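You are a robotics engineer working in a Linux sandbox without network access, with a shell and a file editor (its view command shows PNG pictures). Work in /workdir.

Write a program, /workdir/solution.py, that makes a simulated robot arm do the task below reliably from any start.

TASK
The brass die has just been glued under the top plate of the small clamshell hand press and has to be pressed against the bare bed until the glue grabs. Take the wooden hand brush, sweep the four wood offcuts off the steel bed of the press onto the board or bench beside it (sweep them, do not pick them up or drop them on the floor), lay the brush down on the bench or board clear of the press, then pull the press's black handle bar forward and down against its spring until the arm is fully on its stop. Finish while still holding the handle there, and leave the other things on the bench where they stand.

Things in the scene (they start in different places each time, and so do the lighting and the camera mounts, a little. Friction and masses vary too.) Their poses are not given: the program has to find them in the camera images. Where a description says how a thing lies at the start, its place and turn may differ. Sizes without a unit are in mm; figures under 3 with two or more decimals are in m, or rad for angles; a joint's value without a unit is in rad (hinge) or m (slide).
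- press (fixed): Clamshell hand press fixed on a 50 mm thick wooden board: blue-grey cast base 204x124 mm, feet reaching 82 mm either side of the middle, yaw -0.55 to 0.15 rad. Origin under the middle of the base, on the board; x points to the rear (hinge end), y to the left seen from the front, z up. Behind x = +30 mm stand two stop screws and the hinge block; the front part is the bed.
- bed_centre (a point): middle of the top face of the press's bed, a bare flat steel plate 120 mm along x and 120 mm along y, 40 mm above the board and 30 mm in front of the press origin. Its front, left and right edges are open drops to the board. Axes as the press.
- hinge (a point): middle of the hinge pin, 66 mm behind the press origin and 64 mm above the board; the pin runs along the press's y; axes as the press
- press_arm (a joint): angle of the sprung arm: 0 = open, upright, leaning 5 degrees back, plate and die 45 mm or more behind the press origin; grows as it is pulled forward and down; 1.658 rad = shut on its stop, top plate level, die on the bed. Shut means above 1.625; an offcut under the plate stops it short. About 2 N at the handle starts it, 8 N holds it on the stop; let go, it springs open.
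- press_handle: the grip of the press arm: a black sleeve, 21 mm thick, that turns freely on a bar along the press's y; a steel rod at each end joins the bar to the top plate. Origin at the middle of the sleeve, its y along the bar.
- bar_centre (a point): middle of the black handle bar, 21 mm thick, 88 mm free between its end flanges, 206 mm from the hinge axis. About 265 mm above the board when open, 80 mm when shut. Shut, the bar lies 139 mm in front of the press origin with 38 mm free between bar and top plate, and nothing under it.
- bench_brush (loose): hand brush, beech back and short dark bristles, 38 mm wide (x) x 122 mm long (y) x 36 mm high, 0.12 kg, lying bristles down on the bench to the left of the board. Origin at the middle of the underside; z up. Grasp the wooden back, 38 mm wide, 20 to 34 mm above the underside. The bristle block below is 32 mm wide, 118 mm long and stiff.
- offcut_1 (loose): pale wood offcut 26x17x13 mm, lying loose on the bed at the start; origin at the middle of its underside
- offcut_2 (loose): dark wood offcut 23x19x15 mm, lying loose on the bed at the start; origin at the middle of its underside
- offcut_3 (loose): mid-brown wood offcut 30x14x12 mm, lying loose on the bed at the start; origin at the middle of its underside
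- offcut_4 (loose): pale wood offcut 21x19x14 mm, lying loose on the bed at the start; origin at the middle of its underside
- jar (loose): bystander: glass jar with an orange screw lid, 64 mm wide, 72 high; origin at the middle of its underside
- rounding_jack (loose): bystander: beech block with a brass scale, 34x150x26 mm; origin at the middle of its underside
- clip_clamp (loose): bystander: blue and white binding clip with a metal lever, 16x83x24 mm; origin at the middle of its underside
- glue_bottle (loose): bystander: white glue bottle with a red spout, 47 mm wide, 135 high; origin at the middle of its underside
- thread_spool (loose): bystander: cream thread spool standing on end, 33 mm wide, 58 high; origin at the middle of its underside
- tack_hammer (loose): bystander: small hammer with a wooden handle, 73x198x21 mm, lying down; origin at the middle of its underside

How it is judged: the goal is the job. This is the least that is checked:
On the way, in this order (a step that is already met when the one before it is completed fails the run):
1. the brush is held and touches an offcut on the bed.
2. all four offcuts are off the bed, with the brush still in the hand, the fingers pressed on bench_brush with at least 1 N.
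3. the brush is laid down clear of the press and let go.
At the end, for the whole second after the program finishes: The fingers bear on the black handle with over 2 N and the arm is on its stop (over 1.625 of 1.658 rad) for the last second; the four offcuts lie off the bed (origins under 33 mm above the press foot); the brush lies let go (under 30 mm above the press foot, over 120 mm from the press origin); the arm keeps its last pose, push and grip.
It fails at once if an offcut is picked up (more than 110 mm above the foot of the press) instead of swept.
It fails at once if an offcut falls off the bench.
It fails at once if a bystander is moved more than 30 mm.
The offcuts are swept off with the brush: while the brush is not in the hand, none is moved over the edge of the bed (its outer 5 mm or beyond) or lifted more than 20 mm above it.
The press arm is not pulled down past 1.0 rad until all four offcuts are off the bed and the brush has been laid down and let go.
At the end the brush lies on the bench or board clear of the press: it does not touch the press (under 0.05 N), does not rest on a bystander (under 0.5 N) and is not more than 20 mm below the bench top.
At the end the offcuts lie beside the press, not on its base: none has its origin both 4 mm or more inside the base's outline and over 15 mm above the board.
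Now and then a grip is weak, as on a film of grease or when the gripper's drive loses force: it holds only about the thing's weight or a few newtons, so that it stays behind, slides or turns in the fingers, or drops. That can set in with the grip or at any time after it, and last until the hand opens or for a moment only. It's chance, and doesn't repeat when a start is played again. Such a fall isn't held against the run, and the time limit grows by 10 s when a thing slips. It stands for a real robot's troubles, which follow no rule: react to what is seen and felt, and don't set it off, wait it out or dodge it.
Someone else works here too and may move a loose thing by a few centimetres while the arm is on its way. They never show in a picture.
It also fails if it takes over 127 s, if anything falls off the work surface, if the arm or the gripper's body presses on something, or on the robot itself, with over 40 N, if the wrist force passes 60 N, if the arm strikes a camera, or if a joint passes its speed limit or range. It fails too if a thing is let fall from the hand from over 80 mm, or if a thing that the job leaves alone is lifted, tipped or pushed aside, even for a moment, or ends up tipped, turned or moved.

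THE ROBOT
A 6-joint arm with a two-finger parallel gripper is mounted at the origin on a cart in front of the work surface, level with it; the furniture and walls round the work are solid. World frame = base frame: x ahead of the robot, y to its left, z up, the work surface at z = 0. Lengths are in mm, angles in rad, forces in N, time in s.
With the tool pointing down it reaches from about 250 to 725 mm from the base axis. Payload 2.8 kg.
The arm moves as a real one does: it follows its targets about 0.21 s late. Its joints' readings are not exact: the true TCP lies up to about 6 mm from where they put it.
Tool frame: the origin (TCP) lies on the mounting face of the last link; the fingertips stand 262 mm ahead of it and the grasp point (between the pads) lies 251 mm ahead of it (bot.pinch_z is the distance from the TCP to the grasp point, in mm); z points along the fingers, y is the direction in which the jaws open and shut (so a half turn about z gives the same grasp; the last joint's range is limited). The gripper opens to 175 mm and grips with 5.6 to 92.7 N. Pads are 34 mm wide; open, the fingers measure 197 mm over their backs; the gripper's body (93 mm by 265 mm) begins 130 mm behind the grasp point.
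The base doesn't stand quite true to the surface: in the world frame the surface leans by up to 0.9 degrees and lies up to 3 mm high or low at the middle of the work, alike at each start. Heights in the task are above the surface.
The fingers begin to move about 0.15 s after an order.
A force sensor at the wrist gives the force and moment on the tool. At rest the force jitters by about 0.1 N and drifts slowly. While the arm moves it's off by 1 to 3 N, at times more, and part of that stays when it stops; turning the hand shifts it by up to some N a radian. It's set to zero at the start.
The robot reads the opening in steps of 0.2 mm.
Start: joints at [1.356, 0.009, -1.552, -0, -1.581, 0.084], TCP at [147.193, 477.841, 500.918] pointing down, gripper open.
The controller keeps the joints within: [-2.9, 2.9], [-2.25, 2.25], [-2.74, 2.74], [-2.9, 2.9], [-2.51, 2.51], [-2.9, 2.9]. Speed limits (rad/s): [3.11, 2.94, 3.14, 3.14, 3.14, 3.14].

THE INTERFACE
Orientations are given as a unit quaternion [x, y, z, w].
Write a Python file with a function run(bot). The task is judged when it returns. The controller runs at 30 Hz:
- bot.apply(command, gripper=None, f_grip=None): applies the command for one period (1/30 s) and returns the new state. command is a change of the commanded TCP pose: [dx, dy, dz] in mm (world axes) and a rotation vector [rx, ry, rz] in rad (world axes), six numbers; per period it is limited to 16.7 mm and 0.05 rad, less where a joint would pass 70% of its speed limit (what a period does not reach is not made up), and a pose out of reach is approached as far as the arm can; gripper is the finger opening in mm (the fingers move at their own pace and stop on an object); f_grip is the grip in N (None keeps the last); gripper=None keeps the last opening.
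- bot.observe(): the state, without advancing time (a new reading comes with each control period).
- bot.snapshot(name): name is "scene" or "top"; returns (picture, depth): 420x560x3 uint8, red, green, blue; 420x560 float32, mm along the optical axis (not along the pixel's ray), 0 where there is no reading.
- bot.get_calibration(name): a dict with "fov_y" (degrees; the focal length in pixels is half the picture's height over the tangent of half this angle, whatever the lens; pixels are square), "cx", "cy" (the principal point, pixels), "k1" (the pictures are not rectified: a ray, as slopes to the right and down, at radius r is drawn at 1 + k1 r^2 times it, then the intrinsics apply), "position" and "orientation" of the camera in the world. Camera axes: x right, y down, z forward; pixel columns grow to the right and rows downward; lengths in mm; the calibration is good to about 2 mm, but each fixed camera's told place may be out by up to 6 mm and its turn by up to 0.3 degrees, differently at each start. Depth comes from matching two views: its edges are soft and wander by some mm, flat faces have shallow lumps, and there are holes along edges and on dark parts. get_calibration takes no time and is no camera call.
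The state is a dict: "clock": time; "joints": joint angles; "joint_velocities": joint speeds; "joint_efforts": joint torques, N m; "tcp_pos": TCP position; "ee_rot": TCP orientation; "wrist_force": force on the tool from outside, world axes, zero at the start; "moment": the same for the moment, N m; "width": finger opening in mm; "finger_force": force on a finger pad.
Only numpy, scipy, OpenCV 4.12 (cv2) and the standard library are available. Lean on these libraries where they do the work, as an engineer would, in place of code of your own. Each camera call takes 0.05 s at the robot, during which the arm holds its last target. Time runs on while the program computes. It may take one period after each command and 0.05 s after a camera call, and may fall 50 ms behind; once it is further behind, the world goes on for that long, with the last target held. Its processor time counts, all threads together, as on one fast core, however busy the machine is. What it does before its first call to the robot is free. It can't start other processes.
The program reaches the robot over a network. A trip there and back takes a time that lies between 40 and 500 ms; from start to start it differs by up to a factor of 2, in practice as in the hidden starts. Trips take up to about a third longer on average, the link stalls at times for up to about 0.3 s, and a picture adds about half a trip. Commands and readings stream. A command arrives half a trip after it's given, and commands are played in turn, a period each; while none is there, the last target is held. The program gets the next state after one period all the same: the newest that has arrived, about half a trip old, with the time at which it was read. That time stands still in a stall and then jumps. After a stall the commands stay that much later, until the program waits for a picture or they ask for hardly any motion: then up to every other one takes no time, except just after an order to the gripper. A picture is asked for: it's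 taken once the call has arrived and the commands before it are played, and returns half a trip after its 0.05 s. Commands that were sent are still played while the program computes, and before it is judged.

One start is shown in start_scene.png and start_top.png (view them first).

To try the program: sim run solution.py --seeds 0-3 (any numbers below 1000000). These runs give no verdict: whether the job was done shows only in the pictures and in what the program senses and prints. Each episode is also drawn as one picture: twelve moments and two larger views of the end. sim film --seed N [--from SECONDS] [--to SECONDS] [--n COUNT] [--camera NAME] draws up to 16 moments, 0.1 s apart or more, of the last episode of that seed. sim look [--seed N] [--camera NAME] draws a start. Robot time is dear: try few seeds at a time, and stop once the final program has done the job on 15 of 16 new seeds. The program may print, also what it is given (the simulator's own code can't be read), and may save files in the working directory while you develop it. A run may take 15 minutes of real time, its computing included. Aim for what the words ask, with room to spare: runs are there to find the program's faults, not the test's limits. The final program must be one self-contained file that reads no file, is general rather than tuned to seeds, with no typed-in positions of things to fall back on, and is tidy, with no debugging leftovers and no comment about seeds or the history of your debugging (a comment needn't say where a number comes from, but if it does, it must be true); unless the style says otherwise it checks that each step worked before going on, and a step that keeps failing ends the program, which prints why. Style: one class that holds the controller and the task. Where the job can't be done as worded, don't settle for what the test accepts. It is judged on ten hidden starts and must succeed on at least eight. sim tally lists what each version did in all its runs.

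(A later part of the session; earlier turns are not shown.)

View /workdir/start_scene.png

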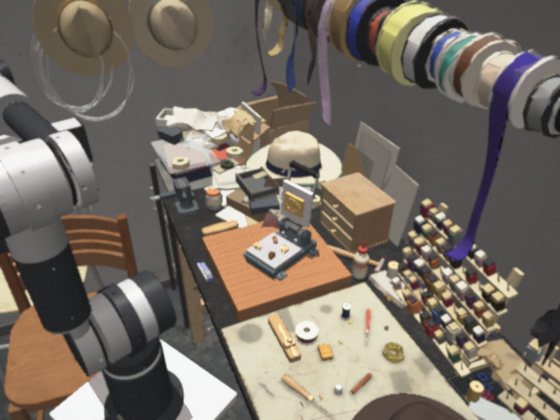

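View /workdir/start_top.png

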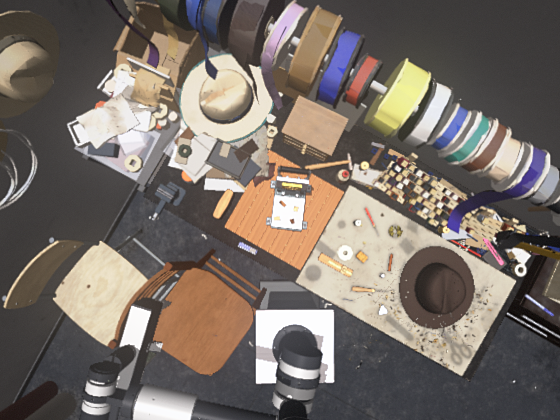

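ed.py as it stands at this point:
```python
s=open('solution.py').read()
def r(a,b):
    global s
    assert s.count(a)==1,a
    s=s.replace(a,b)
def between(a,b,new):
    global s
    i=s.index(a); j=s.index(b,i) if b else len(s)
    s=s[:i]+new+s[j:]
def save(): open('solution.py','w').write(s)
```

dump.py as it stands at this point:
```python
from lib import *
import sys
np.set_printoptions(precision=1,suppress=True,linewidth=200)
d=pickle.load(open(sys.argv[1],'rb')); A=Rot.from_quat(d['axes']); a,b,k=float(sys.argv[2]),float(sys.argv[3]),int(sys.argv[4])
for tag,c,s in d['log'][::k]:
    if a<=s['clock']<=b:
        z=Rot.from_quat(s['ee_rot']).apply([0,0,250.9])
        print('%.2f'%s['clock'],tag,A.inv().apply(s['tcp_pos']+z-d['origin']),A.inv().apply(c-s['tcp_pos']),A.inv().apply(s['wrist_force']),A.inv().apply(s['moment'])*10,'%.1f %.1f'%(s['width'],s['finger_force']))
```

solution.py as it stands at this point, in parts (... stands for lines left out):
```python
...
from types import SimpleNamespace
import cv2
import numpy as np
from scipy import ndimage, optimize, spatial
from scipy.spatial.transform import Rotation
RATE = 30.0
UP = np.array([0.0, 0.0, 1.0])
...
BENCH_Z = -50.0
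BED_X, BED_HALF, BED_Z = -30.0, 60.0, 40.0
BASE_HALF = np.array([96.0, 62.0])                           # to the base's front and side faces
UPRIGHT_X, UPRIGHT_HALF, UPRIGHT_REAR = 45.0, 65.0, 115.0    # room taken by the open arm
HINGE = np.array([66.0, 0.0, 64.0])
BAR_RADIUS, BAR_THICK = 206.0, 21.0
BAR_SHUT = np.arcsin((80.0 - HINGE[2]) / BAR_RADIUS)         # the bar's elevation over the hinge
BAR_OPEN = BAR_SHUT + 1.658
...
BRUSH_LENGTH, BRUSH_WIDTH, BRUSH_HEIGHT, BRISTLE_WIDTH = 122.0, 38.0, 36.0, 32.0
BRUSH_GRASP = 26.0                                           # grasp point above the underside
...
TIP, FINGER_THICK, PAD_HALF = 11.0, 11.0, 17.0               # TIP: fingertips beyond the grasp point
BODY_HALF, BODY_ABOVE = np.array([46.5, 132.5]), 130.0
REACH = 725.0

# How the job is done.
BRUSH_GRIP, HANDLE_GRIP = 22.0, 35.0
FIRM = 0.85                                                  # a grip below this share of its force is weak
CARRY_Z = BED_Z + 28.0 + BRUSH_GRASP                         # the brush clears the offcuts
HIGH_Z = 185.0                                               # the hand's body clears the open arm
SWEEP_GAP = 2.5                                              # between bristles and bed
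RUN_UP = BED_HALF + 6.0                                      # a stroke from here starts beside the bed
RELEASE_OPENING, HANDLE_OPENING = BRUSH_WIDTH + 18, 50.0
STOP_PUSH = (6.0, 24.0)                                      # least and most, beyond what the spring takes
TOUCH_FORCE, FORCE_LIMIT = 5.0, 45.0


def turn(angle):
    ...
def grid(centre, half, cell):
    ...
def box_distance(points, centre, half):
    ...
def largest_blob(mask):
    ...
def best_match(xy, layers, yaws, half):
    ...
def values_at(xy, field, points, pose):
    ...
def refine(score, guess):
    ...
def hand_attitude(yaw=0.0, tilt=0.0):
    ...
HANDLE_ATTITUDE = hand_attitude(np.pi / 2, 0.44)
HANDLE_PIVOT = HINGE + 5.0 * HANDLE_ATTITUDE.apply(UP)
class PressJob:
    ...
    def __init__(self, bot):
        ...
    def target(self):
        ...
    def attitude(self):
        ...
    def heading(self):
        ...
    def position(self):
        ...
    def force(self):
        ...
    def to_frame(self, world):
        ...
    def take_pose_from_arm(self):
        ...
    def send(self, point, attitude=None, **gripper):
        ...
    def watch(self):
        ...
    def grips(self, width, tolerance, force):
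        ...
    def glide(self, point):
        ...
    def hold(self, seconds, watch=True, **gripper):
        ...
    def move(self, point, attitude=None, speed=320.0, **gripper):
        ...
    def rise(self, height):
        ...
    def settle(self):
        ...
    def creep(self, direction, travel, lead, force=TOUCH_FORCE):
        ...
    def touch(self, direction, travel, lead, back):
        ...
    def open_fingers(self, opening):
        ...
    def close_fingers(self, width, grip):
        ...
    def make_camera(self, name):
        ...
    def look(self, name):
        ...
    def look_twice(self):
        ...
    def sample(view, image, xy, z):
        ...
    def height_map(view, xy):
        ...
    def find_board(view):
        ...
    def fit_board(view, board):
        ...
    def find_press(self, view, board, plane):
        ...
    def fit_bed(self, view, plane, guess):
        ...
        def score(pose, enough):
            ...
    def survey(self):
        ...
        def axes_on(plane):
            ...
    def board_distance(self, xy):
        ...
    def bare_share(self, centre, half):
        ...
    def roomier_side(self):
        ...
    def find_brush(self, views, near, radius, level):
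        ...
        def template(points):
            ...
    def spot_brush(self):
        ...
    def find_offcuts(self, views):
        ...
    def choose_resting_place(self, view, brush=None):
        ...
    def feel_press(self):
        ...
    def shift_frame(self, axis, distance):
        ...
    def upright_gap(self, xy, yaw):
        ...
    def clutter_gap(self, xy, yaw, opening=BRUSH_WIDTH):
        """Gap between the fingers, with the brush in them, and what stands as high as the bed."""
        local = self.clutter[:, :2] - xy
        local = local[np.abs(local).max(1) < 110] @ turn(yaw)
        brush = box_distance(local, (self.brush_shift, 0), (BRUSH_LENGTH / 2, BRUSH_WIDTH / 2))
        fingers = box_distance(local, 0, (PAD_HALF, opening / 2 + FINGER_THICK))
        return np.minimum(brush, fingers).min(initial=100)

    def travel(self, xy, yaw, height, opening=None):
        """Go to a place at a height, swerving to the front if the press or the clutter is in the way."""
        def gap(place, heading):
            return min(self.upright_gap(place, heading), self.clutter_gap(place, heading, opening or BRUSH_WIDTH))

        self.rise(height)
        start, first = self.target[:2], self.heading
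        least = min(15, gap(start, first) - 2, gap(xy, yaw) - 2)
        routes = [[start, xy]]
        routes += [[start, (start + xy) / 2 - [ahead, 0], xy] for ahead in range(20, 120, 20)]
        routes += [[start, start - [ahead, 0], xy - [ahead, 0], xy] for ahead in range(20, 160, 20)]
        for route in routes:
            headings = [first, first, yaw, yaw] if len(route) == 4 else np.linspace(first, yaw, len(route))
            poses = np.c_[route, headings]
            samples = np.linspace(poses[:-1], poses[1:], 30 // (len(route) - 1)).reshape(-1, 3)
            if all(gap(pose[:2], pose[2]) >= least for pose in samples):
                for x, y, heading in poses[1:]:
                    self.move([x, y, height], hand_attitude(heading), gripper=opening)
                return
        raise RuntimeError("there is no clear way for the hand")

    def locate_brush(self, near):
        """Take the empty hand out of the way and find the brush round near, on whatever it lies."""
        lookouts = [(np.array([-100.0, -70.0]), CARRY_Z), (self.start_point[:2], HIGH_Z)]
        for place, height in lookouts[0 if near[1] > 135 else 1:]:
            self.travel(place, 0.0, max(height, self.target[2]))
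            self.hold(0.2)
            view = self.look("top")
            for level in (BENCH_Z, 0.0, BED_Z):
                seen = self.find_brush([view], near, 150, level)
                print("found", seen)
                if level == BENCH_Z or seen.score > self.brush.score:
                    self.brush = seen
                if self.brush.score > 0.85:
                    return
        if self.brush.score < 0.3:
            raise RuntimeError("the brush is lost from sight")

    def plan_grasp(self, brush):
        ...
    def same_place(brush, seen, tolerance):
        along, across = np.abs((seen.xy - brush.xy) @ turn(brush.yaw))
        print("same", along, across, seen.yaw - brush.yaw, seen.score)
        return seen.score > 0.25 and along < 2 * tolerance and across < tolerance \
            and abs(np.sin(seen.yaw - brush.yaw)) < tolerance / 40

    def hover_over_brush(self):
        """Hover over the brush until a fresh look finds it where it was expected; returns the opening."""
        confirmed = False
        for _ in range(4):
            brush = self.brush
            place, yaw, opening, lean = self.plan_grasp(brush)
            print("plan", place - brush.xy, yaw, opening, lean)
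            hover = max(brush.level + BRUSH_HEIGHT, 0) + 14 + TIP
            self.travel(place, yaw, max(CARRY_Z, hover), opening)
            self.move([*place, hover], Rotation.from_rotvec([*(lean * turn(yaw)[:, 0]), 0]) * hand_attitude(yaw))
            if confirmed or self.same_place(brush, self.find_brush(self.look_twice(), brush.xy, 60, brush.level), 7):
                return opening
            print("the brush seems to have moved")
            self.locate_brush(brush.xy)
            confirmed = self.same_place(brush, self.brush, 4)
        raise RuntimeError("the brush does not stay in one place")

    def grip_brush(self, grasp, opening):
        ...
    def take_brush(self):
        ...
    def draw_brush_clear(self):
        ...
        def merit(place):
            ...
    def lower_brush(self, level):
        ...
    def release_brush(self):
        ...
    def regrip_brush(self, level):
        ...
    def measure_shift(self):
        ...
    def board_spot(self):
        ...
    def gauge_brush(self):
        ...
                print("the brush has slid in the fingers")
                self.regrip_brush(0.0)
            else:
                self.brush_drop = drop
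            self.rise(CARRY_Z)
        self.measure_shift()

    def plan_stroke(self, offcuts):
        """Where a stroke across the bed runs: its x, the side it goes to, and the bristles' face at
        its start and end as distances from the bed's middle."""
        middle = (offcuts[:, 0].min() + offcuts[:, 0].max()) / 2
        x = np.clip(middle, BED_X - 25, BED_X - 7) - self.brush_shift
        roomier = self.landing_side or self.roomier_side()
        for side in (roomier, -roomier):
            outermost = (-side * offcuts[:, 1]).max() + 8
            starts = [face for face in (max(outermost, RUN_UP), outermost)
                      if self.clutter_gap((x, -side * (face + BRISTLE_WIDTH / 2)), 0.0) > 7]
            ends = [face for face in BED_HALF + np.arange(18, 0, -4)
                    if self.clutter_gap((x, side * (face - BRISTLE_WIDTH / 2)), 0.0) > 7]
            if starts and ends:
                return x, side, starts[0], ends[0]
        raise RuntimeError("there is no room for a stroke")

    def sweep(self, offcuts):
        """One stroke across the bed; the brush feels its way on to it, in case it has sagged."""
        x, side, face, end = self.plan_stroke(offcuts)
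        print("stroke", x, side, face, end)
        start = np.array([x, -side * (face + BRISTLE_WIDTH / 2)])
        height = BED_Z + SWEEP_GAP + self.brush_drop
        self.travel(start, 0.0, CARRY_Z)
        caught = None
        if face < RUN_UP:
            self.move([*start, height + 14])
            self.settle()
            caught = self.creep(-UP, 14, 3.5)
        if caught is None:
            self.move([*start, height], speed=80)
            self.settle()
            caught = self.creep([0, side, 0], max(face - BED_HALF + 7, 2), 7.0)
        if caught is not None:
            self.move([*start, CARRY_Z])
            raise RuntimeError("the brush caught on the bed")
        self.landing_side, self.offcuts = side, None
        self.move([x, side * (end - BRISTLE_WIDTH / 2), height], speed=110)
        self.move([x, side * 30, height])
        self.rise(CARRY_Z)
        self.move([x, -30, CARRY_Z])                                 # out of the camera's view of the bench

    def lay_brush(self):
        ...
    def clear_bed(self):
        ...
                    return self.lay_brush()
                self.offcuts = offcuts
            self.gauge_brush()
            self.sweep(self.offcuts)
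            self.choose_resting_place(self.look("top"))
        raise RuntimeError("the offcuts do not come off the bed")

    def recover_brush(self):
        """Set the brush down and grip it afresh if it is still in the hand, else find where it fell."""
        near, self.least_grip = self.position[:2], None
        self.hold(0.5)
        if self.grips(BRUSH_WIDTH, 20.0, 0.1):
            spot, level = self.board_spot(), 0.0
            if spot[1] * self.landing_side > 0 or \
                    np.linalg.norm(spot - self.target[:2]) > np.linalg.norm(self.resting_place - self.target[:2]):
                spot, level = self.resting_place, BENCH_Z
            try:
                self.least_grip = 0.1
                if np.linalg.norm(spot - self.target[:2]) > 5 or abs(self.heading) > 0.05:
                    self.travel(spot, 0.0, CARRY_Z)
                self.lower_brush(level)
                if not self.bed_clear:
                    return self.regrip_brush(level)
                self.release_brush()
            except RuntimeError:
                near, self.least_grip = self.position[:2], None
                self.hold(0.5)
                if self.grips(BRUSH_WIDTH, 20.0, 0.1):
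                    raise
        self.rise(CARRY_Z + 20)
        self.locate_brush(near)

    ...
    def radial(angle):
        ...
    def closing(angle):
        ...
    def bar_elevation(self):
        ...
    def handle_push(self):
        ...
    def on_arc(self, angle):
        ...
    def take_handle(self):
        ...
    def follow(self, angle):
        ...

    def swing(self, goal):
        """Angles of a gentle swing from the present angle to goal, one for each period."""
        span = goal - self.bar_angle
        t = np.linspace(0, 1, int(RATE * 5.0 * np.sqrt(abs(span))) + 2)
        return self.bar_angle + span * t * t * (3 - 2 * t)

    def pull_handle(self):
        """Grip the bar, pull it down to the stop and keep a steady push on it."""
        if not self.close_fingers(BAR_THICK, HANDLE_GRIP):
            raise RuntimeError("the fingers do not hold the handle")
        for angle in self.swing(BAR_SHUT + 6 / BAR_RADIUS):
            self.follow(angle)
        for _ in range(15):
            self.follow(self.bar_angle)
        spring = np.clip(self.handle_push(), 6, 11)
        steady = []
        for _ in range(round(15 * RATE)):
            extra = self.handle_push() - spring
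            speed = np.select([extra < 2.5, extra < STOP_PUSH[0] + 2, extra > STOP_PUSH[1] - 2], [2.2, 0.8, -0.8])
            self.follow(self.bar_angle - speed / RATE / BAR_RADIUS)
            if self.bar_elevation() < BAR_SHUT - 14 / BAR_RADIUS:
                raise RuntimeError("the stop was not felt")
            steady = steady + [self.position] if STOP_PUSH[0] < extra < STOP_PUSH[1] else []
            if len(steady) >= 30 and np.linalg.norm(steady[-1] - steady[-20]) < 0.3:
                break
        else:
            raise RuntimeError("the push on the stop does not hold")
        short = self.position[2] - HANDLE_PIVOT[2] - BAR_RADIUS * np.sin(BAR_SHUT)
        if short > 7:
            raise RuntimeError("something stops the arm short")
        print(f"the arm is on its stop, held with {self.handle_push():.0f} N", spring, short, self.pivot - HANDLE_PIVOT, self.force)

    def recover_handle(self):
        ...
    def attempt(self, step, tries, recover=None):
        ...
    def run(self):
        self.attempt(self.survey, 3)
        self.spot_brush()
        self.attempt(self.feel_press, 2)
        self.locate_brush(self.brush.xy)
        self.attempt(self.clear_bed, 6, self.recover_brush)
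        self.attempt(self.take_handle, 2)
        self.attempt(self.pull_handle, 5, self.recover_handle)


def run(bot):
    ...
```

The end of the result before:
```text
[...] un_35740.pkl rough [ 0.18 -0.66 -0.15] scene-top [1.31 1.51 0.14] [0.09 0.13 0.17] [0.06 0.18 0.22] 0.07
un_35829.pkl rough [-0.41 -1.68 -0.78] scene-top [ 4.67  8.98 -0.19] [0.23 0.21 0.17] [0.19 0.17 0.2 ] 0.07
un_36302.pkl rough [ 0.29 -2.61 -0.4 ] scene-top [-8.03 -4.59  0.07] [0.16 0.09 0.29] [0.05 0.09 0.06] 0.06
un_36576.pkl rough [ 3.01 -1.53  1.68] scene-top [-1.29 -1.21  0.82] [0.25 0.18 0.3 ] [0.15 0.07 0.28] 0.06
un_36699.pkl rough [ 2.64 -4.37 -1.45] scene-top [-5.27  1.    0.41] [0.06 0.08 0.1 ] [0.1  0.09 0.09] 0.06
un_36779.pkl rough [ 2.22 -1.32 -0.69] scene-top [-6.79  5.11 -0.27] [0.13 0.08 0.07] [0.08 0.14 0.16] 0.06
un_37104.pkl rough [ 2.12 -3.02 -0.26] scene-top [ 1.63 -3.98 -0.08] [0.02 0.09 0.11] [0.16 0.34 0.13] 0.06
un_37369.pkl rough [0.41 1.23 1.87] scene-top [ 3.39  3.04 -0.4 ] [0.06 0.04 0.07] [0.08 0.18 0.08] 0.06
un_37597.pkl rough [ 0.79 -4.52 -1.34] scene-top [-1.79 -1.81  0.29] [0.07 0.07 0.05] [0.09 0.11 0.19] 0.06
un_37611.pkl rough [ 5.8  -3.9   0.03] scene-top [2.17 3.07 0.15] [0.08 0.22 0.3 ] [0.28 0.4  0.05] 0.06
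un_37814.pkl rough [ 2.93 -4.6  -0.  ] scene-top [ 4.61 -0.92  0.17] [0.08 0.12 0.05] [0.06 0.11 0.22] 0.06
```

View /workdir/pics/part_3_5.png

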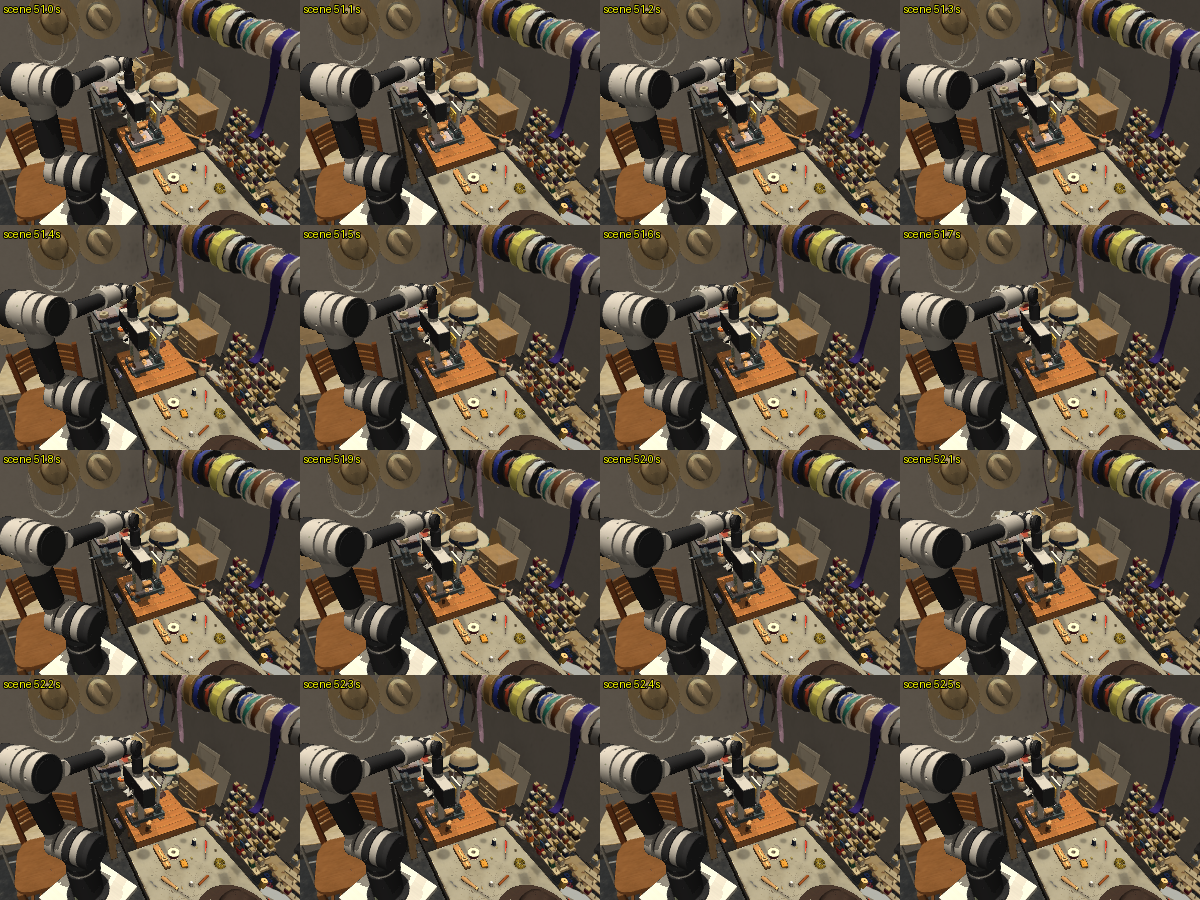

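```bash
cd /workdir; python3 - <<'E'
from ed import *
between("    def plan_stroke(","        height = BED_Z + SWEEP_GAP",'''    def plan_stroke(self, offcuts):
        """Start and end of a stroke across the bed, and the side that it goes to.

        It slants to the rear as far as the offcuts allow, to keep them from the bench's front edge.
        """
        x = BED_X - 6 - self.brush_shift
        slant = np.clip(BED_X + BED_HALF - 10 - offcuts[:, 0].max(), 0, 35)
        roomier = self.landing_side or self.roomier_side()
        for side in (roomier, -roomier):
            outermost = (-side * offcuts[:, 1]).max() + 8 + BRISTLE_WIDTH / 2
            starts = [(x - slant, -side * y) for y in (max(outermost, RUN_UP), outermost)]
            ends = [(x, side * (BED_HALF + beyond - BRISTLE_WIDTH / 2)) for beyond in (14, 10, 6, 2)]
            starts, ends = ([p for p in places if self.clutter_gap(p, 0.0) > 7] for places in (starts, ends))
            if starts and ends:
                return starts[0], ends[0], side
        raise RuntimeError("there is no room for a stroke")

    def sweep(self, offcuts):
        """One stroke across the bed; the brush feels its way on to it, in case it has sagged."""
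        start, end, side = self.plan_stroke(offcuts)
        print("stroke", start, end)
''')
r("RUN_UP = BED_HALF + 6.0                                      #","RUN_UP = BED_HALF + BRISTLE_WIDTH / 2 + 6                    #")
r("if face < RUN_UP:","if -side * start[1] < RUN_UP:")
r("max(face - BED_HALF + 7, 2)","max(-side * start[1] - RUN_UP + 12, 2)")
r("""        self.move([x, side * (end - BRISTLE_WIDTH / 2), height], speed=110)
        self.move([x, side * 30, height])
        self.rise(CARRY_Z)
        self.move([x, -30, CARRY_Z])                                 # out""","""        self.move([*end, height], speed=80)
        self.move([end[0], side * 30, height])
        self.rise(CARRY_Z)
        self.move([end[0], -30, CARRY_Z])                            # out""")
r("self.travel(start, 0.0, CARRY_Z)","self.travel(np.array(start), 0.0, CARRY_Z)")
r("brush.level), 7):","brush.level), 8):")
r("< tolerance / 40","< tolerance / 32")
save()
E
cat > inject.txt <<'E'

_ap=_Bot.apply
def _apply(s,c,**k):
    j=s.job; key=int(abs(s.b.get_calibration('scene')['position'][0]*100)); d=s.__dict__.setdefault('inj',{})
    p=j.position; t=j.state['clock']
    def once(n,cond):
        if n not in d and cond: d[n]=t; print('INJECT',n,p)
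        return n in d and t<d[n]+0.45
    if key==35614:
        if once('mid-sweep',s.tag=='sweep' and j.landing_side and abs(p[1])<45 and p[2]<80): k['gripper']=60
        elif 'mid-sweep' in d and t<d['mid-sweep']+0.6: k['gripper']=0
        if once('handle wide',s.tag=='pull_handle' and p[2]<200): k['gripper']=170
    if key==36302:
        if once('board drop',s.tag=='sweep' and p[2]>85): k['gripper']=60
        elif 'board drop' in d and t<d['board drop']+0.6: k['gripper']=0
        if once('handle weak',s.tag=='pull_handle' and p[2]<82): k['f_grip']=5.6
    return _ap(s,c,**k)
_Bot.apply=_apply
E
cat solution.py harness.txt inject.txt > inj.py; sim run inj.py --seeds 5,0 | cut -c1-260
```

```text
seed 5: ran (61.19 s, 0.97 s of it while the program computed)
  peaks (forces smoothed over 0.04 s; joint_speed as a share of its limit): {'wrist_N': 30.49, 'joint_speed': 0.35}
  printed:
      1.7 resting clearance 24.0
     10.1 touch moves the press by -2.3 mm along z
     14.5 touch moves the press by -1.6 mm along y
     20.4 touch moves the press by +1.9 mm along x
     22.4 found namespace(xy=array([-70.04, 252.79]), yaw=np.float64(-0.27163116406253707), level=-50.0, score=np.float64(0.9890965732087228))
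     22.4 plan [0. 0.] -0.27163116406253707 70.0 0.0
     26.2 same 2.5114924682187145 3.373843954940609 0.05998536583319236 0.9206842923794712
     28.8 draw [0. 0.] 76.22827564520055
     38.6 drop 27.753266325790122
     40.8 brush in hand: score 0.70, shift [ 0.39 -2.35] mm 0.01
     40.8 stroke (np.float64(-57.387991718582334), 82.0) (np.float64(-36.387991718582334), -58.0)
     45.8 INJECT mid-sweep [-52.86  44.74  70.94]
     46.4 clear_bed: the grip on the brush gave way
     52.4 found namespace(xy=array([-57.62, 155.66]), yaw=np.float64(0.0025584322598606324), level=-50.0, score=np.float64(0.0))
     52.5 found namespace(xy=array([130.05, -15.68]), yaw=np.float64(1.5458311662467814), level=0.0, score=np.float64(0.2616822429906542))
     52.6 found namespace(xy=array([71.98,  3.04]), yaw=np.float64(1.5078078592439748), level=40.0, score=np.float64(-0.048286604361370715))
     52.6 clear_bed: the brush is lost from sight
     53.6 clear_bed: there is no clear way for the hand
     54.6 clear_bed: there is no clear way for the hand
     55.6 clear_bed: there is no clear way for the hand
     56.5 clear_bed: there is no clear way for the hand
     56.5 stopped: clear_bed failed 6 times, last because there is no clear way for the hand
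    ['survey 0', 'feel_press 2', 'locate_brush 20', 'take_brush 22', 'gauge_brush 32', 'sweep 41', 'recover_brush 46', 'locate_brush 47', 'recover_brush 53', 'recover_brush 54', 'recover_brush 55', 'recover_brush 56']
     58.1 END [ 0.15 -0.19  0.03] 37.596 21.99854403734207
    data/run_35614.pkl
seed 0: ran (47.1 s, 1.18 s of it while the program computed)
  peaks (forces smoothed over 0.04 s; joint_speed as a share of its limit): {'wrist_N': 26.83, 'joint_speed': 0.32}
  printed:
      1.5 resting clearance 28.0
      9.6 touch moves the press by -3.6 mm along z
     13.8 touch moves the press by -0.8 mm along y
     19.2 touch moves the press by +0.4 mm along x
     21.1 found namespace(xy=array([-172.16,  273.72]), yaw=np.float64(-0.07294226784359648), level=-50.0, score=np.float64(0.9906976744186047))
     21.1 plan [0. 0.] -0.07294226784359648 70.0 0.0
     24.7 same 1.4171154640401828 5.0610536065616705 0.056196492467439185 0.9579439252336449
     27.3 draw [0. 0.] 49.370047143150074
     36.3 drop 28.843295826424747
     38.4 brush in hand: score 0.67, shift [ 2.91 -2.66] mm 0.03
     38.4 stroke (np.float64(-49.91401295764253), 82.0) (np.float64(-38.91401295764253), -58.0)
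     38.4 INJECT board drop [-39.26 108.04  94.58]
     39.0 clear_bed: the grip on the brush gave way
     40.6 clear_bed: there is no clear way for the hand
     41.1 clear_bed: there is no clear way for the hand
     41.8 clear_bed: there is no clear way for the hand
     42.4 clear_bed: there is no clear way for the hand
     43.0 clear_bed: there is no clear way for the hand
     43.0 stopped: clear_bed failed 6 times, last because there is no clear way for the hand
    ['survey 0', 'feel_press 2', 'locate_brush 19', 'take_brush 21', 'gauge_brush 30', 'sweep 38', 'recover_brush 39', 'locate_brush 40', 'recover_brush 41', 'locate_brush 41', 'recover_brush 41', 'locate_brush 42', 'recover_brush 42', 'locate_brush 42', 'reco
     44.4 END [-0.24  0.31  1.1 ] 0.46799999999999997 0.0
    data/run_36302.pkl
seed 0 drawn, picture: /workdir/pics/film_31_0.png
seed 5 drawn, picture: /workdir/pics/film_31_5.png
2 run
```

```bash
cd /workdir; python3 - <<'E'
from ed import *
between("    def travel(","    def locate_brush(",'''    def travel(self, xy, yaw, height, opening=None):
        """Go to a place at a height: straight, or round the front of what is in the way, or over it."""
        def gap(pose):
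            return min(self.upright_gap(pose[:2], pose[2]),
                       self.clutter_gap(pose[:2], pose[2], opening or BRUSH_WIDTH))

        def clear(route):
            samples = np.linspace(route[:-1], route[1:], 30 // (len(route) - 1)).reshape(-1, 3)
            return all(gap(pose) >= least for pose in samples)

        self.rise(height)
        start, end = np.r_[self.target[:2], self.heading], np.r_[xy, yaw]
        least = min(15, gap(start) - 2, gap(end) - 2)
        swerves = np.outer(range(20, 120, 20), [-1, 0, 0])
        routes = [[start, end]] + [[start, (start + end) / 2 + swerve, end] for swerve in swerves] \\
            + [[start, start + swerve, end + swerve, end] for swerve in swerves]
        route = routes[0] if height >= HIGH_Z else next(filter(clear, routes), None)
        if route is None:
            self.travel(xy, yaw, HIGH_Z, opening)
            route = routes[0]
        for x, y, heading in route[1:]:
            self.move([x, y, height], hand_attitude(heading), gripper=opening)

''')
r("""        near, self.least_grip = self.position[:2], None
        self.hold(0.5)
        if self.grips(BRUSH_WIDTH, 20.0, 0.1):
            spot""","""        near, self.least_grip = self.position[:2], None
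        if self.still_holding():
            spot""")
r("""                self.hold(0.5)
                if self.grips(BRUSH_WIDTH, 20.0, 0.1):
                    raise
""","""                if self.still_holding():
                    raise
""")
r("    def recover_brush(",'''    def still_holding(self):
        """Whether there is anything between the fingers once they have come to rest."""
        for _ in range(4):
            width = self.state["width"]
            self.hold(0.4)
            if abs(self.state["width"] - width) < 1:
                break
        return self.state["width"] > 8 and self.state["finger_force"] > 0.1

    def recover_brush(''')
r("self.travel(np.array(start), 0.0","self.travel(start, 0.0")
save()
E
sed -i "s/return n in d and t<d\[n\]+0.45/return n in d and t<d[n]+(0.45 if 'handle' in n else 3 if 'sweep' in n else 0.45)/" inject.txt
cat solution.py harness.txt inject.txt > inj.py; sim run inj.py --seeds 5,0 | cut -c1-260
```

```text
seed 5: stopped at 107.03 s: the force at the wrist passed 60 N (107.03 s, 0.91 s of it while the program computed)
  peaks (forces smoothed over 0.04 s; joint_speed as a share of its limit): {'wrist_N': 73.34, 'joint_speed': 0.37}
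  printed:
      1.7 resting clearance 24.0
     10.1 touch moves the press by -2.3 mm along z
     14.5 touch moves the press by -1.6 mm along y
     20.4 touch moves the press by +1.9 mm along x
     22.4 found namespace(xy=array([-70.04, 252.79]), yaw=np.float64(-0.27163116406253707), level=-50.0, score=np.float64(0.9890965732087228))
     22.4 plan [0. 0.] -0.27163116406253707 70.0 0.0
     26.2 same 3.6595553201880127 4.564203314364321 0.09951298807655107 0.9221183800623054
     28.8 draw [0. 0.] 76.22827564520064
     38.8 drop 27.76409744144247
     41.1 brush in hand: score 0.70, shift [-1.55 -2.62] mm -0.00
     41.2 stroke (np.float64(-55.445856421669966), 82.0) (np.float64(-34.445856421669966), -58.0)
     46.1 INJECT mid-sweep [-50.89  43.75  70.98]
     46.7 clear_bed: the grip on the brush gave way
     47.9 clear_bed: the grip on the brush gave way
     48.7 clear_bed: the grip on the brush gave way
     53.6 found namespace(xy=array([ -36.24, -274.44]), yaw=np.float64(1.5707668853113934), level=-50.0, score=np.float64(0.7981366459627328))
     53.6 found namespace(xy=array([123.67, 140.74]), yaw=np.float64(-0.516169339364069), level=0.0, score=np.float64(0.20937500000000003))
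     53.7 found namespace(xy=array([-39.39, -33.1 ]), yaw=np.float64(0.03258204354569805), level=40.0, score=np.float64(0.9796874999999999))
     53.7 plan [0. 0.] 0.03258204354569805 70.0 0.0
     59.0 same 1.7501572444282651 0.9573645509986095 -0.032546393043484834 0.6808510638297872
     61.4 draw [0. 0.] 100.0
     71.9 drop 26.248068161139777
     74.2 brush in hand: score 0.69, shift [ 1.71 -2.31] mm 0.01
     74.2 stroke (np.float64(-42.708438796052214), 82.0) (np.float64(-37.708438796052214), -58.0)
     82.0 resting clearance 24.0
     91.8 lay 25.395433007142653 26.248068161139777
     95.4 laid namespace(xy=array([-74.18, 240.92]), yaw=np.float64(0.026301184308580083), level=-50.0, score=np.float64(0.9984447900466563))
    105.8 INJECT handle wide [-82.68   1.36 199.62]
    106.5 pull_handle: the grip on the handle gave way
    ['survey 0', 'feel_press 2', 'locate_brush 20', 'take_brush 22', 'gauge_brush 32', 'sweep 41', 'recover_brush 47', 'recover_brush 48', 'recover_brush 49', 'locate_brush 50', 'take_brush 54', 'gauge_brush 65', 'sweep 74', 'lay_brush 85', 'take_handle 95', '
    data/run_35614.pkl
seed 0: ran (115.45 s, 1.07 s of it while the program computed)
  peaks (forces smoothed over 0.04 s; joint_speed as a share of its limit): {'wrist_N': 29.2, 'joint_speed': 0.39}
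  printed:
      1.5 resting clearance 28.0
      9.7 touch moves the press by -3.6 mm along z
     13.8 touch moves the press by -0.8 mm along y
     19.2 touch moves the press by +0.4 mm along x
     21.1 found namespace(xy=array([-171.51,  273.61]), yaw=np.float64(-0.0747602126213609), level=-50.0, score=np.float64(0.9984520123839009))
     21.1 plan [0. 0.] -0.0747602126213609 70.0 0.0
     24.7 same 0.720407661788899 5.343127297032498 0.07263409579835156 0.9607843137254902
     27.3 draw [0. 0.] 49.497089202135605
     36.3 drop 28.82927624411705
     38.4 brush in hand: score 0.65, shift [ 1.45 -3.79] mm 0.03
     38.4 stroke (np.float64(-48.44641358162781), 82.0) (np.float64(-37.44641358162781), -58.0)
     38.4 INJECT board drop [-39.25 108.04  94.58]
     39.0 clear_bed: the grip on the brush gave way
     44.7 found namespace(xy=array([-147.88,   89.67]), yaw=np.float64(-1.4337556267163194), level=-50.0, score=np.float64(-0.0015527950310559005))
     44.7 found namespace(xy=array([-39.23, 108.35]), yaw=np.float64(0.01704426294918715), level=0.0, score=np.float64(1.0))
     44.7 plan [-0.06  3.75] 0.01704426294918715 62.5 0.0
     49.9 same 4.11389957632166 4.549788110269302 0.011377109378510442 0.6707692307692308
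     52.3 draw [0. 0.] 40.6751683203792
     61.9 drop 26.33227345899587
     63.9 brush in hand: score 0.65, shift [ 1.13 -4.19] mm 0.01
     63.9 stroke (np.float64(-48.1284787493462), 82.0) (np.float64(-37.1284787493462), -58.0)
     71.1 resting clearance 26.832815
     80.5 lay 24.850778161497203 26.33227345899587
     83.7 laid namespace(xy=array([-148.24,  230.32]), yaw=np.float64(-0.01837667339695881), level=-50.0, score=np.float64(0.9968701095461658))
     97.8 INJECT handle weak [-136.02   -0.91   81.98]
     98.2 pull_handle: the grip on the handle gave way
     99.5 pull_handle: the hand ran into something
    111.3 the arm is on its stop, held with 17 N 7.524172261519167 -4.288217108585938 [ 2.43 -1.2  -0.65] [-4.74 -1.48 17.7 ]
    ['survey 0', 'feel_press 2', 'locate_brush 19', 'take_brush 21', 'gauge_brush 30', 'sweep 38', 'recover_brush 39', 'locate_brush 41', 'take_brush 45', 'gauge_brush 55', 'sweep 64', 'lay_brush 74', 'take_handle 84', 'pull_handle 88', 'recover_handle 98', 'r
    112.7 END [-4.74 -1.48 17.7 ] 20.592 35.01096546649933
    data/run_36302.pkl
seed 0 drawn, picture: /workdir/pics/film_33_0.png
seed 5 drawn, picture: /workdir/pics/film_33_5.png
2 run
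```

```bash
cd /workdir; python3 dump.py data/run_35614.pkl 105.5 108 2; echo; python3 dump.py data/run_36302.pkl 97.6 104 3; echo;  python3 dump.py data/run_35614.pkl 46 50 6
```

```text
105.51 pull_handle [-68.6   1.3 213.5] [-35.3  -0.  -39.8] [2.9 4.2 1.6] [10.3 -3.7  4.5] 20.6 35.0
105.58 pull_handle [-72.4   1.3 210.1] [-33.9   0.  -40.3] [3.8 4.2 1. ] [10.2 -5.5  4.4] 20.6 35.0
105.64 pull_handle [-76.1   1.3 206.5] [-32.6   0.1 -40.8] [4.8 3.9 0. ] [10.3 -6.3  4.3] 20.6 35.0
105.70 pull_handle [-79.2   1.4 203.3] [-31.7   0.1 -41.7] [4.9 3.8 0.6] [10.1 -6.8  4.3] 20.6 35.0
105.77 pull_handle [-82.7   1.4 199.6] [-30.4   0.1 -42. ] [5.2 3.9 1. ] [10.  -7.2  4.3] 20.6 35.0
105.83 pull_handle [-86.    1.4 195.9] [-29.1   0.1 -42.3] [5.6 4.3 0.8] [10.3 -7.9  4.3] 20.6 35.0
105.85 pull_handle [-86.8   1.4 194.9] [-30.2   0.1 -45.3] [5.5 4.6 0.8] [10.3 -7.9  4.3] 20.6 35.0
105.91 pull_handle [-89.6   1.4 191.6] [-29.1   0.2 -45.9] [5.7 4.2 0.8] [10.1 -8.2  4.3] 20.6 35.0
105.97 pull_handle [-92.7   1.4 187.8] [-27.7   0.2 -45.9] [5.4 4.4 0.7] [10.2 -8.8  4.3] 20.6 35.0
106.10 pull_handle [-98.2   1.4 180.5] [-23.7   0.2 -42.4] [5.1 4.1 1.2] [ 9.7 -8.7  4.2] 20.6 35.0
106.17 pull_handle [-101.     1.4  176.5] [-22.4   0.2 -42.2] [4.6 3.9 2.1] [ 9.2 -8.3  3.9] 20.6 35.0
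106.26 pull_handle [-104.6    1.4  171. ] [-20.2   0.2 -40.4] [4.6 4.  2.3] [ 8.9 -7.8  3.6] 20.6 35.0
106.33 pull_handle [-107.1    1.4  167. ] [-19.    0.1 -40. ] [4.  3.1 3.2] [ 8.  -6.8  3.4] 20.6 35.0
106.38 pull_handle [-108.8    1.4  164. ] [-18.4   0.1 -40.5] [4.  3.6 3.7] [ 8.1 -6.4  3.3] 20.6 35.0
106.43 pull_handle [-110.8    1.4  160.5] [-17.5   0.1 -40.4] [3.6 2.9 4.3] [ 7.6 -5.8  3.2] 20.6 35.0
106.50 recover_handle [-113.     1.4  156.5] [-16.3   0.1 -39.7] [2.4 2.7 3.2] [ 7.  -6.2  3.2] 26.1 3.3
106.58 recover_handle [-115.3    1.3  151.9] [-13.9   0.1 -35.2] [1.4 2.4 3.4] [ 5.1 -3.8  2.4] 42.1 2.5
106.64 recover_handle [-117.3    1.1  148. ] [-11.9   0.2 -31.2] [1.5 1.3 3.7] [ 3.3 -4.3  1.4] 58.3 2.9
106.71 recover_handle [-119.1    1.1  144.1] [-10.    0.2 -27.3] [0.7 0.7 3.5] [ 1.6 -3.4  0.2] 75.0 2.9
106.75 recover_handle [-120.2    1.1  141.7] [ -8.8   0.2 -24.6] [ 1.3 -0.1  3.5] [ 0.4 -3.4 -0.2] 85.6 2.9

97.60 pull_handle [-136.    -0.9   82.4] [-0.8  0.2 -3. ] [1.9 1.7 8. ] [ 1.9 -0.2  3.2] 20.6 35.0
97.72 pull_handle [-136.    -0.9   82.1] [-0.8  0.2 -2.9] [1.6 1.9 7.9] [2.  0.1 3.2] 20.6 35.0
97.82 pull_handle [-136.    -0.9   81.9] [-0.8  0.2 -2.9] [1.6 1.9 7.7] [ 1.9 -0.2  3.1] 20.6 35.0
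97.87 pull_handle [-136.    -0.9   81.8] [-0.8  0.2 -3.1] [1.6 1.9 7.7] [1.9 0.1 3.1] 20.6 35.0
97.97 pull_handle [-136.1   -0.9   81.6] [-0.8  0.2 -3.1] [1.7 2.  7.7] [2.  0.  3.3] 20.6 35.0
98.13 pull_handle [-136.1   -0.9   81.2] [-0.8  0.2 -2.9] [1.5 1.8 7.5] [1.8 0.2 3.1] 20.6 35.0
98.23 recover_handle [-134.9   -0.9   81.8] [-1.3  0.2 -3.2] [12.1  1.6  6.8] [  1.1 -23.    1.2] 23.1 5.7
98.29 recover_handle [-134.8   -0.9   81.7] [-1.3  0.2 -3.1] [11.6  2.5  6.3] [  3.1 -21.7   2.2] 26.5 5.7
98.39 recover_handle [-134.8   -0.9   81.4] [-1.2  0.2 -2.8] [11.6  2.5  6. ] [  3.4 -20.7   2.5] 33.1 5.6
98.53 recover_handle [-134.9   -0.9   81. ] [-1.1  0.2 -1.3] [11.7  2.9  5.5] [  3.6 -20.2   2.7] 38.4 5.6
98.63 recover_handle [-132.7   -0.9   82. ] [-1.5  0.2  0.6] [51.9  0.5 -0.1] [ -1.5 -92.9  -0.6] 20.3 28.8
98.72 recover_handle [-133.2   -1.    81.6] [4.9 0.1 1.1] [9.1 2.4 5.4] [  4.1 -15.8   2.2] 24.6 4.6
98.82 recover_handle [-133.9   -0.9   81.1] [5.1 0.1 1.4] [11.5  2.5  5.4] [  3.4 -20.    2.6] 35.4 5.6
98.92 recover_handle [-133.9   -0.9   81.1] [5.1 0.1 1.4] [12.6  2.6  5.3] [  3.8 -22.1   2.9] 37.0 6.0
99.02 recover_handle [-133.9   -0.9   81.1] [5.1 0.1 1.4] [12.8  2.7  5.1] [  3.9 -22.1   2.8] 37.1 6.1
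99.12 recover_handle [-133.6   -1.    81.2] [4.9 0.2 1.3] [11.   3.4  5.3] [  5.4 -18.9   3.4] 37.1 5.5
99.22 recover_handle [-131.5   -1.1   82.2] [2.8 0.2 0.3] [10.9  4.8  5.6] [  9.5 -17.6   5.4] 37.1 5.1
99.34 recover_handle [-129.6   -1.    82.8] [ 0.9  0.3 -0.3] [11.7  5.2  4.7] [  9.9 -18.3   5.7] 37.1 5.4
99.43 recover_handle [-129.   -1.   83.] [ 0.4  0.3 -0.4] [11.8  5.3  4.8] [  9.9 -18.6   5.7] 37.1 5.5
99.53 recover_handle [-128.8   -1.    83. ] [ 0.1  0.3 -0.5] [11.9  5.4  4.6] [  9.7 -18.8   5.7] 37.1 5.6
99.58 recover_handle [-128.8   -1.    83.1] [ 0.1  0.3 -0.5] [11.9  5.1  4.7] [  9.7 -18.8   5.7] 37.1 5.6
99.72 recover_handle [-128.7   -1.    83.1] [-0.   0.3 -0.4] [11.8  5.2  4.6] [  9.7 -19.    5.7] 37.1 5.6
99.84 recover_handle [-128.7   -1.    83.1] [-0.2  0.4  0.8] [11.9  5.2  4.7] [  9.8 -18.9   5.6] 37.1 5.6
99.94 recover_handle [-128.7   -1.    83.1] [-0.5  0.5  3.2] [12.   5.2  4.7] [  9.6 -19.1   5.6] 37.1 5.6
100.03 recover_handle [-128.7   -1.    83.1] [-0.9  0.6  6.4] [11.9  5.2  4.5] [  9.7 -18.9   5.5] 37.1 5.6
100.10 recover_handle [-128.7   -1.    83.1] [-1.3  0.7 10.1] [11.9  5.1  4.7] [  9.7 -19.    5.5] 37.1 5.6
100.20 recover_handle [-128.6   -1.    83.1] [-1.7  0.8 13.9] [12.2  3.5  4.3] [  6.2 -19.2   3.6] 37.1 5.7
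100.22 recover_handle [-128.6   -1.    83.2] [-2.2  1.  17.5] [12.   2.6  4.5] [  3.9 -19.2   2.2] 37.1 5.7
100.33 recover_handle [-128.7   -0.9   83.6] [-2.5  1.  20.1] [12.5  1.   4.1] [  1.1 -19.5   0.6] 37.1 5.7
100.48 recover_handle [-128.7   -1.    86.2] [-2.8  0.7 19.5] [12.1  2.6  3.7] [  4.  -19.5   2.4] 37.1 5.7
100.60 recover_handle [-128.6   -0.9   89.9] [-3.   0.6 16.5] [12.   2.9  4.3] [  5.1 -19.5   3.1] 37.1 5.7
100.66 recover_handle [-128.6   -0.9   92. ] [-3.   0.6 14.4] [12.2  3.4  3.9] [  5.4 -19.4   3.4] 37.1 5.6
100.76 recover_handle [-128.6   -0.9   95.4] [-3.   0.5 11.1] [12.5  3.2  4.3] [  5.1 -19.4   3.3] 37.1 5.6
100.88 recover_handle [-128.9   -0.8   98.7] [-2.7  0.4  7.8] [12.2  3.4  3.7] [  5.1 -19.2   3.3] 37.1 5.5
100.99 recover_handle [-129.3   -0.8  101.7] [-2.3  0.3  4.8] [11.9  2.8  4.4] [  4.2 -18.9   2.9] 37.1 5.4
101.11 recover_handle [-129.6   -0.8  103.7] [-2.   0.3  2.7] [11.7  2.3  3.8] [  3.6 -18.2   2.5] 37.1 5.2
101.23 recover_handle [-129.7   -0.8  104.5] [-1.9  0.2  1.9] [11.4  2.2  3.9] [  3.7 -17.8   2.5] 37.1 5.1
101.33 pull_handle [-129.8   -0.8  104.8] [-1.9  0.2  1.6] [11.5  2.5  3.9] [  3.9 -17.6   2.7] 37.1 5.1
101.42 pull_handle [-129.8   -0.8  104.9] [-1.9  0.2  1.5] [11.4  2.5  4.1] [  4.1 -17.6   2.6] 37.1 5.1
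101.54 pull_handle [-129.8   -0.8  104.9] [-1.8  0.2  1.5] [11.5  2.6  4.1] [  3.9 -17.6   2.8] 37.1 5.1
101.62 pull_handle [-129.8   -0.8  104.9] [-1.8  0.2  1.5] [11.5  2.7  4.1] [  4.1 -17.6   2.7] 37.1 5.1
101.68 pull_handle [-129.8   -0.8  104.9] [-1.8  0.2  1.5] [11.5  2.8  4.1] [  4.1 -17.7   2.7] 37.1 5.1
101.83 pull_handle [-129.8   -0.8  104.9] [-1.8  0.2  1.5] [11.4  2.8  4.1] [  4.2 -17.6   2.7] 37.1 5.1
101.91 pull_handle [-129.8   -0.8  104.9] [-1.8  0.2  1.5] [11.4  2.8  4. ] [  4.  -17.7   2.7] 37.1 5.1
101.97 pull_handle [-129.8   -0.8  104.9] [-1.8  0.2  1.5] [11.5  2.8  4.1] [  4.1 -17.6   2.6] 37.1 5.1
102.13 pull_handle [-129.6   -0.8  105. ] [-1.9  0.2  1.4] [20.6  3.2  2.4] [  5.2 -39.1   3.6] 20.6 35.0
102.18 pull_handle [-129.6   -0.8  105. ] [-1.9  0.2  1.4] [20.6  3.2  2.3] [  5.6 -38.8   3.7] 20.6 35.0
102.26 pull_handle [-129.6   -0.8  105. ] [-1.9  0.2  1.4] [20.6  3.1  2.7] [  5.3 -39.2   3.5] 20.6 35.0
102.42 pull_handle [-129.6   -0.8  105. ] [-1.   0.1  1.1] [20.6  3.3  2.5] [  5.1 -39.    3.5] 20.6 35.0
102.53 pull_handle [-129.6   -0.8  105. ] [-0.4 -0.   0.4] [20.6  3.2  2.3] [  5.3 -39.    3.6] 20.6 35.0
102.62 pull_handle [-129.6   -0.8  105. ] [-0.  -0.1 -0.6] [20.7  3.2  2.4] [  5.3 -38.9   3.5] 20.6 35.0
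102.72 pull_handle [-129.6   -0.8  105. ] [ 0.1 -0.2 -1.9] [20.7  3.2  2.4] [  5.4 -39.1   3.4] 20.6 35.0
102.83 pull_handle [-129.6   -0.8  105. ] [ 0.1 -0.2 -3.4] [20.5  3.1  2.5] [  5.4 -39.1   3.4] 20.6 35.0
102.92 pull_handle [-129.6   -0.8  105. ] [ 0.1 -0.3 -5.2] [20.7  3.1  2.5] [  5.4 -39.2   3.3] 20.6 35.0
103.02 pull_handle [-129.6   -0.8  105. ] [-0.1 -0.3 -7.2] [20.6  3.   2.5] [  5.6 -39.2   3. ] 20.6 35.0
103.05 pull_handle [-129.6   -0.8  105. ] [-0.3 -0.3 -9.2] [19.9  3.2  2.8] [  5.9 -37.8   3.1] 20.6 35.0
103.15 pull_handle [-129.6   -0.8  105. ] [ -0.7  -0.3 -11.3] [13.7  2.2  4. ] [  3.4 -24.6   2.2] 20.6 35.0
103.26 pull_handle [-129.6   -0.8  104.8] [ -1.1  -0.3 -13.1] [ 8.6 -0.4  5.7] [ -3.1 -13.9  -0.8] 20.6 35.0
103.38 pull_handle [-129.9   -0.8  103.3] [ -1.3  -0.2 -13.8] [ 5.1 -0.9  6.2] [-4.4 -7.4 -1.6] 20.6 35.0
103.53 pull_handle [-130.4   -0.8  100.9] [ -1.5  -0.  -13.4] [ 0.7 -1.2  7.4] [-5.1  1.9 -1.5] 20.6 35.0
103.60 pull_handle [-130.7   -0.8   99.5] [ -1.8  -0.  -13.9] [-1.2 -1.5  7.4] [-5.1  6.5 -1.3] 20.6 35.0
103.70 pull_handle [-131.1   -0.8   97.3] [ -1.9  -0.  -13.4] [-4.6 -0.9  8.3] [-4.8 13.4 -0.8] 20.6 35.0
103.82 pull_handle [-131.6   -0.9   94.7] [ -2.1   0.  -12.2] [-7.6 -0.6  9.6] [-4.1 20.9  0. ] 20.6 35.0
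103.93 pull_handle [-132.    -0.9   92.2] [ -2.1   0.1 -10.8] [-8.7 -0.2  9.3] [-3.3 24.3  0.8] 20.6 35.0

46.12 sweep [-50.6  42.   71. ] [  7.  -43.   -0.7] [ 2.8  0.4 -0.8] [-0.  -1.6 -1. ] 37.6 22.0
46.29 sweep [-48.8  31.2  70.9] [  7.8 -47.5  -0.6] [ 3.3 -0.3 -0.9] [ 0.1 -1.7 -1.1] 37.6 22.0
46.51 sweep [-46.2  15.4  70.9] [  7.5 -45.7  -0.7] [ 2.9 -0.1 -1. ] [-0.1 -1.8 -0.9] 37.6 22.0
46.71 recover_brush [-43.5  -0.1  71. ] [  6.9 -42.3  -0.7] [ 3.  -0.3 -0.2] [-0.4 -1.7 -0.8] 41.7 0.0
46.91 recover_brush [-41.  -15.   71.1] [  4.3 -27.2  -0.8] [3.6 0.5 0.1] [ 1.4 -1.6 -1.1] 59.6 0.2
46.98 recover_brush [-40.1 -19.8  71.1] [  3.5 -22.4  -0.8] [3.  0.  0.2] [ 1.  -1.3 -0.9] 59.9 0.2
47.30 recover_brush [-36.7 -39.   71. ] [ 0.3 -3.2 -0.7] [ 3.2  0.  -0.1] [ 0.  -1.6 -1. ] 60.1 0.1
47.50 recover_brush [-36.4 -41.3  70.9] [-0.1 -0.8 -0.6] [2.9 0.3 0.5] [ 0.9 -1.6 -1. ] 60.1 0.2
47.68 recover_brush [-36.4 -41.7  70.8] [-0.1 -0.5  0. ] [2.9 0.5 0.5] [ 1.1 -1.6 -1.1] 60.1 0.2
47.85 recover_brush [-36.4 -41.8  70.8] [-0.1 -0.3  0. ] [2.8 0.5 0.4] [ 0.9 -1.4 -1.1] 60.1 0.2
48.08 recover_brush [-36.8 -42.3  71. ] [ 0.1 -0.  -0.1] [ 3.2  0.3 -0.1] [ 0.5 -1.9 -1. ] 60.1 0.1
48.29 recover_brush [-37.  -42.5  71.1] [ 0.1  0.1 -0.2] [ 3.1  0.1 -0.1] [ 0.3 -2.  -0.9] 60.1 0.1
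48.50 recover_brush [-37.  -42.5  71.1] [0.2 0.1 0.3] [ 3.2 -0.1 -0. ] [ 0.3 -2.  -0.9] 60.1 0.1
48.69 recover_brush [-37.  -42.5  71.1] [0.2 0.1 0.3] [ 3.3 -0.   0. ] [ 0.3 -2.  -1.1] 60.1 0.1
48.83 recover_brush [-37.  -42.5  71.1] [0.2 0.1 0.3] [ 3.1 -0.1  0. ] [ 0.3 -1.9 -1. ] 60.1 0.1
49.10 recover_brush [-37.3 -42.8  71.3] [0.3 0.2 0.1] [ 2.8 -0.3 -0.2] [-0.1 -1.6 -0.8] 60.1 0.1
49.27 recover_brush [-37.  -42.5  71.7] [0.1 0.1 8.1] [ 3.1 -0.4  0.1] [-0.5 -1.7 -0.8] 60.1 0.0
49.42 recover_brush [-36.9 -42.4  71.9] [ 0.1  0.  33.7] [ 3.  -0.5 -0.1] [-0.4 -1.7 -0.8] 60.1 0.0
49.68 locate_brush [-36.8 -42.3  72. ] [ 0.  -0.  44.5] [ 2.9 -0.8 -0.1] [-0.5 -1.7 -0.7] 60.1 0.0
49.91 locate_brush [-37.1 -42.7  79.9] [ 0.1  0.  63.7] [ 3.1 -0.5 -1.3] [-0.4 -1.8 -1. ] 60.1 0.0
```

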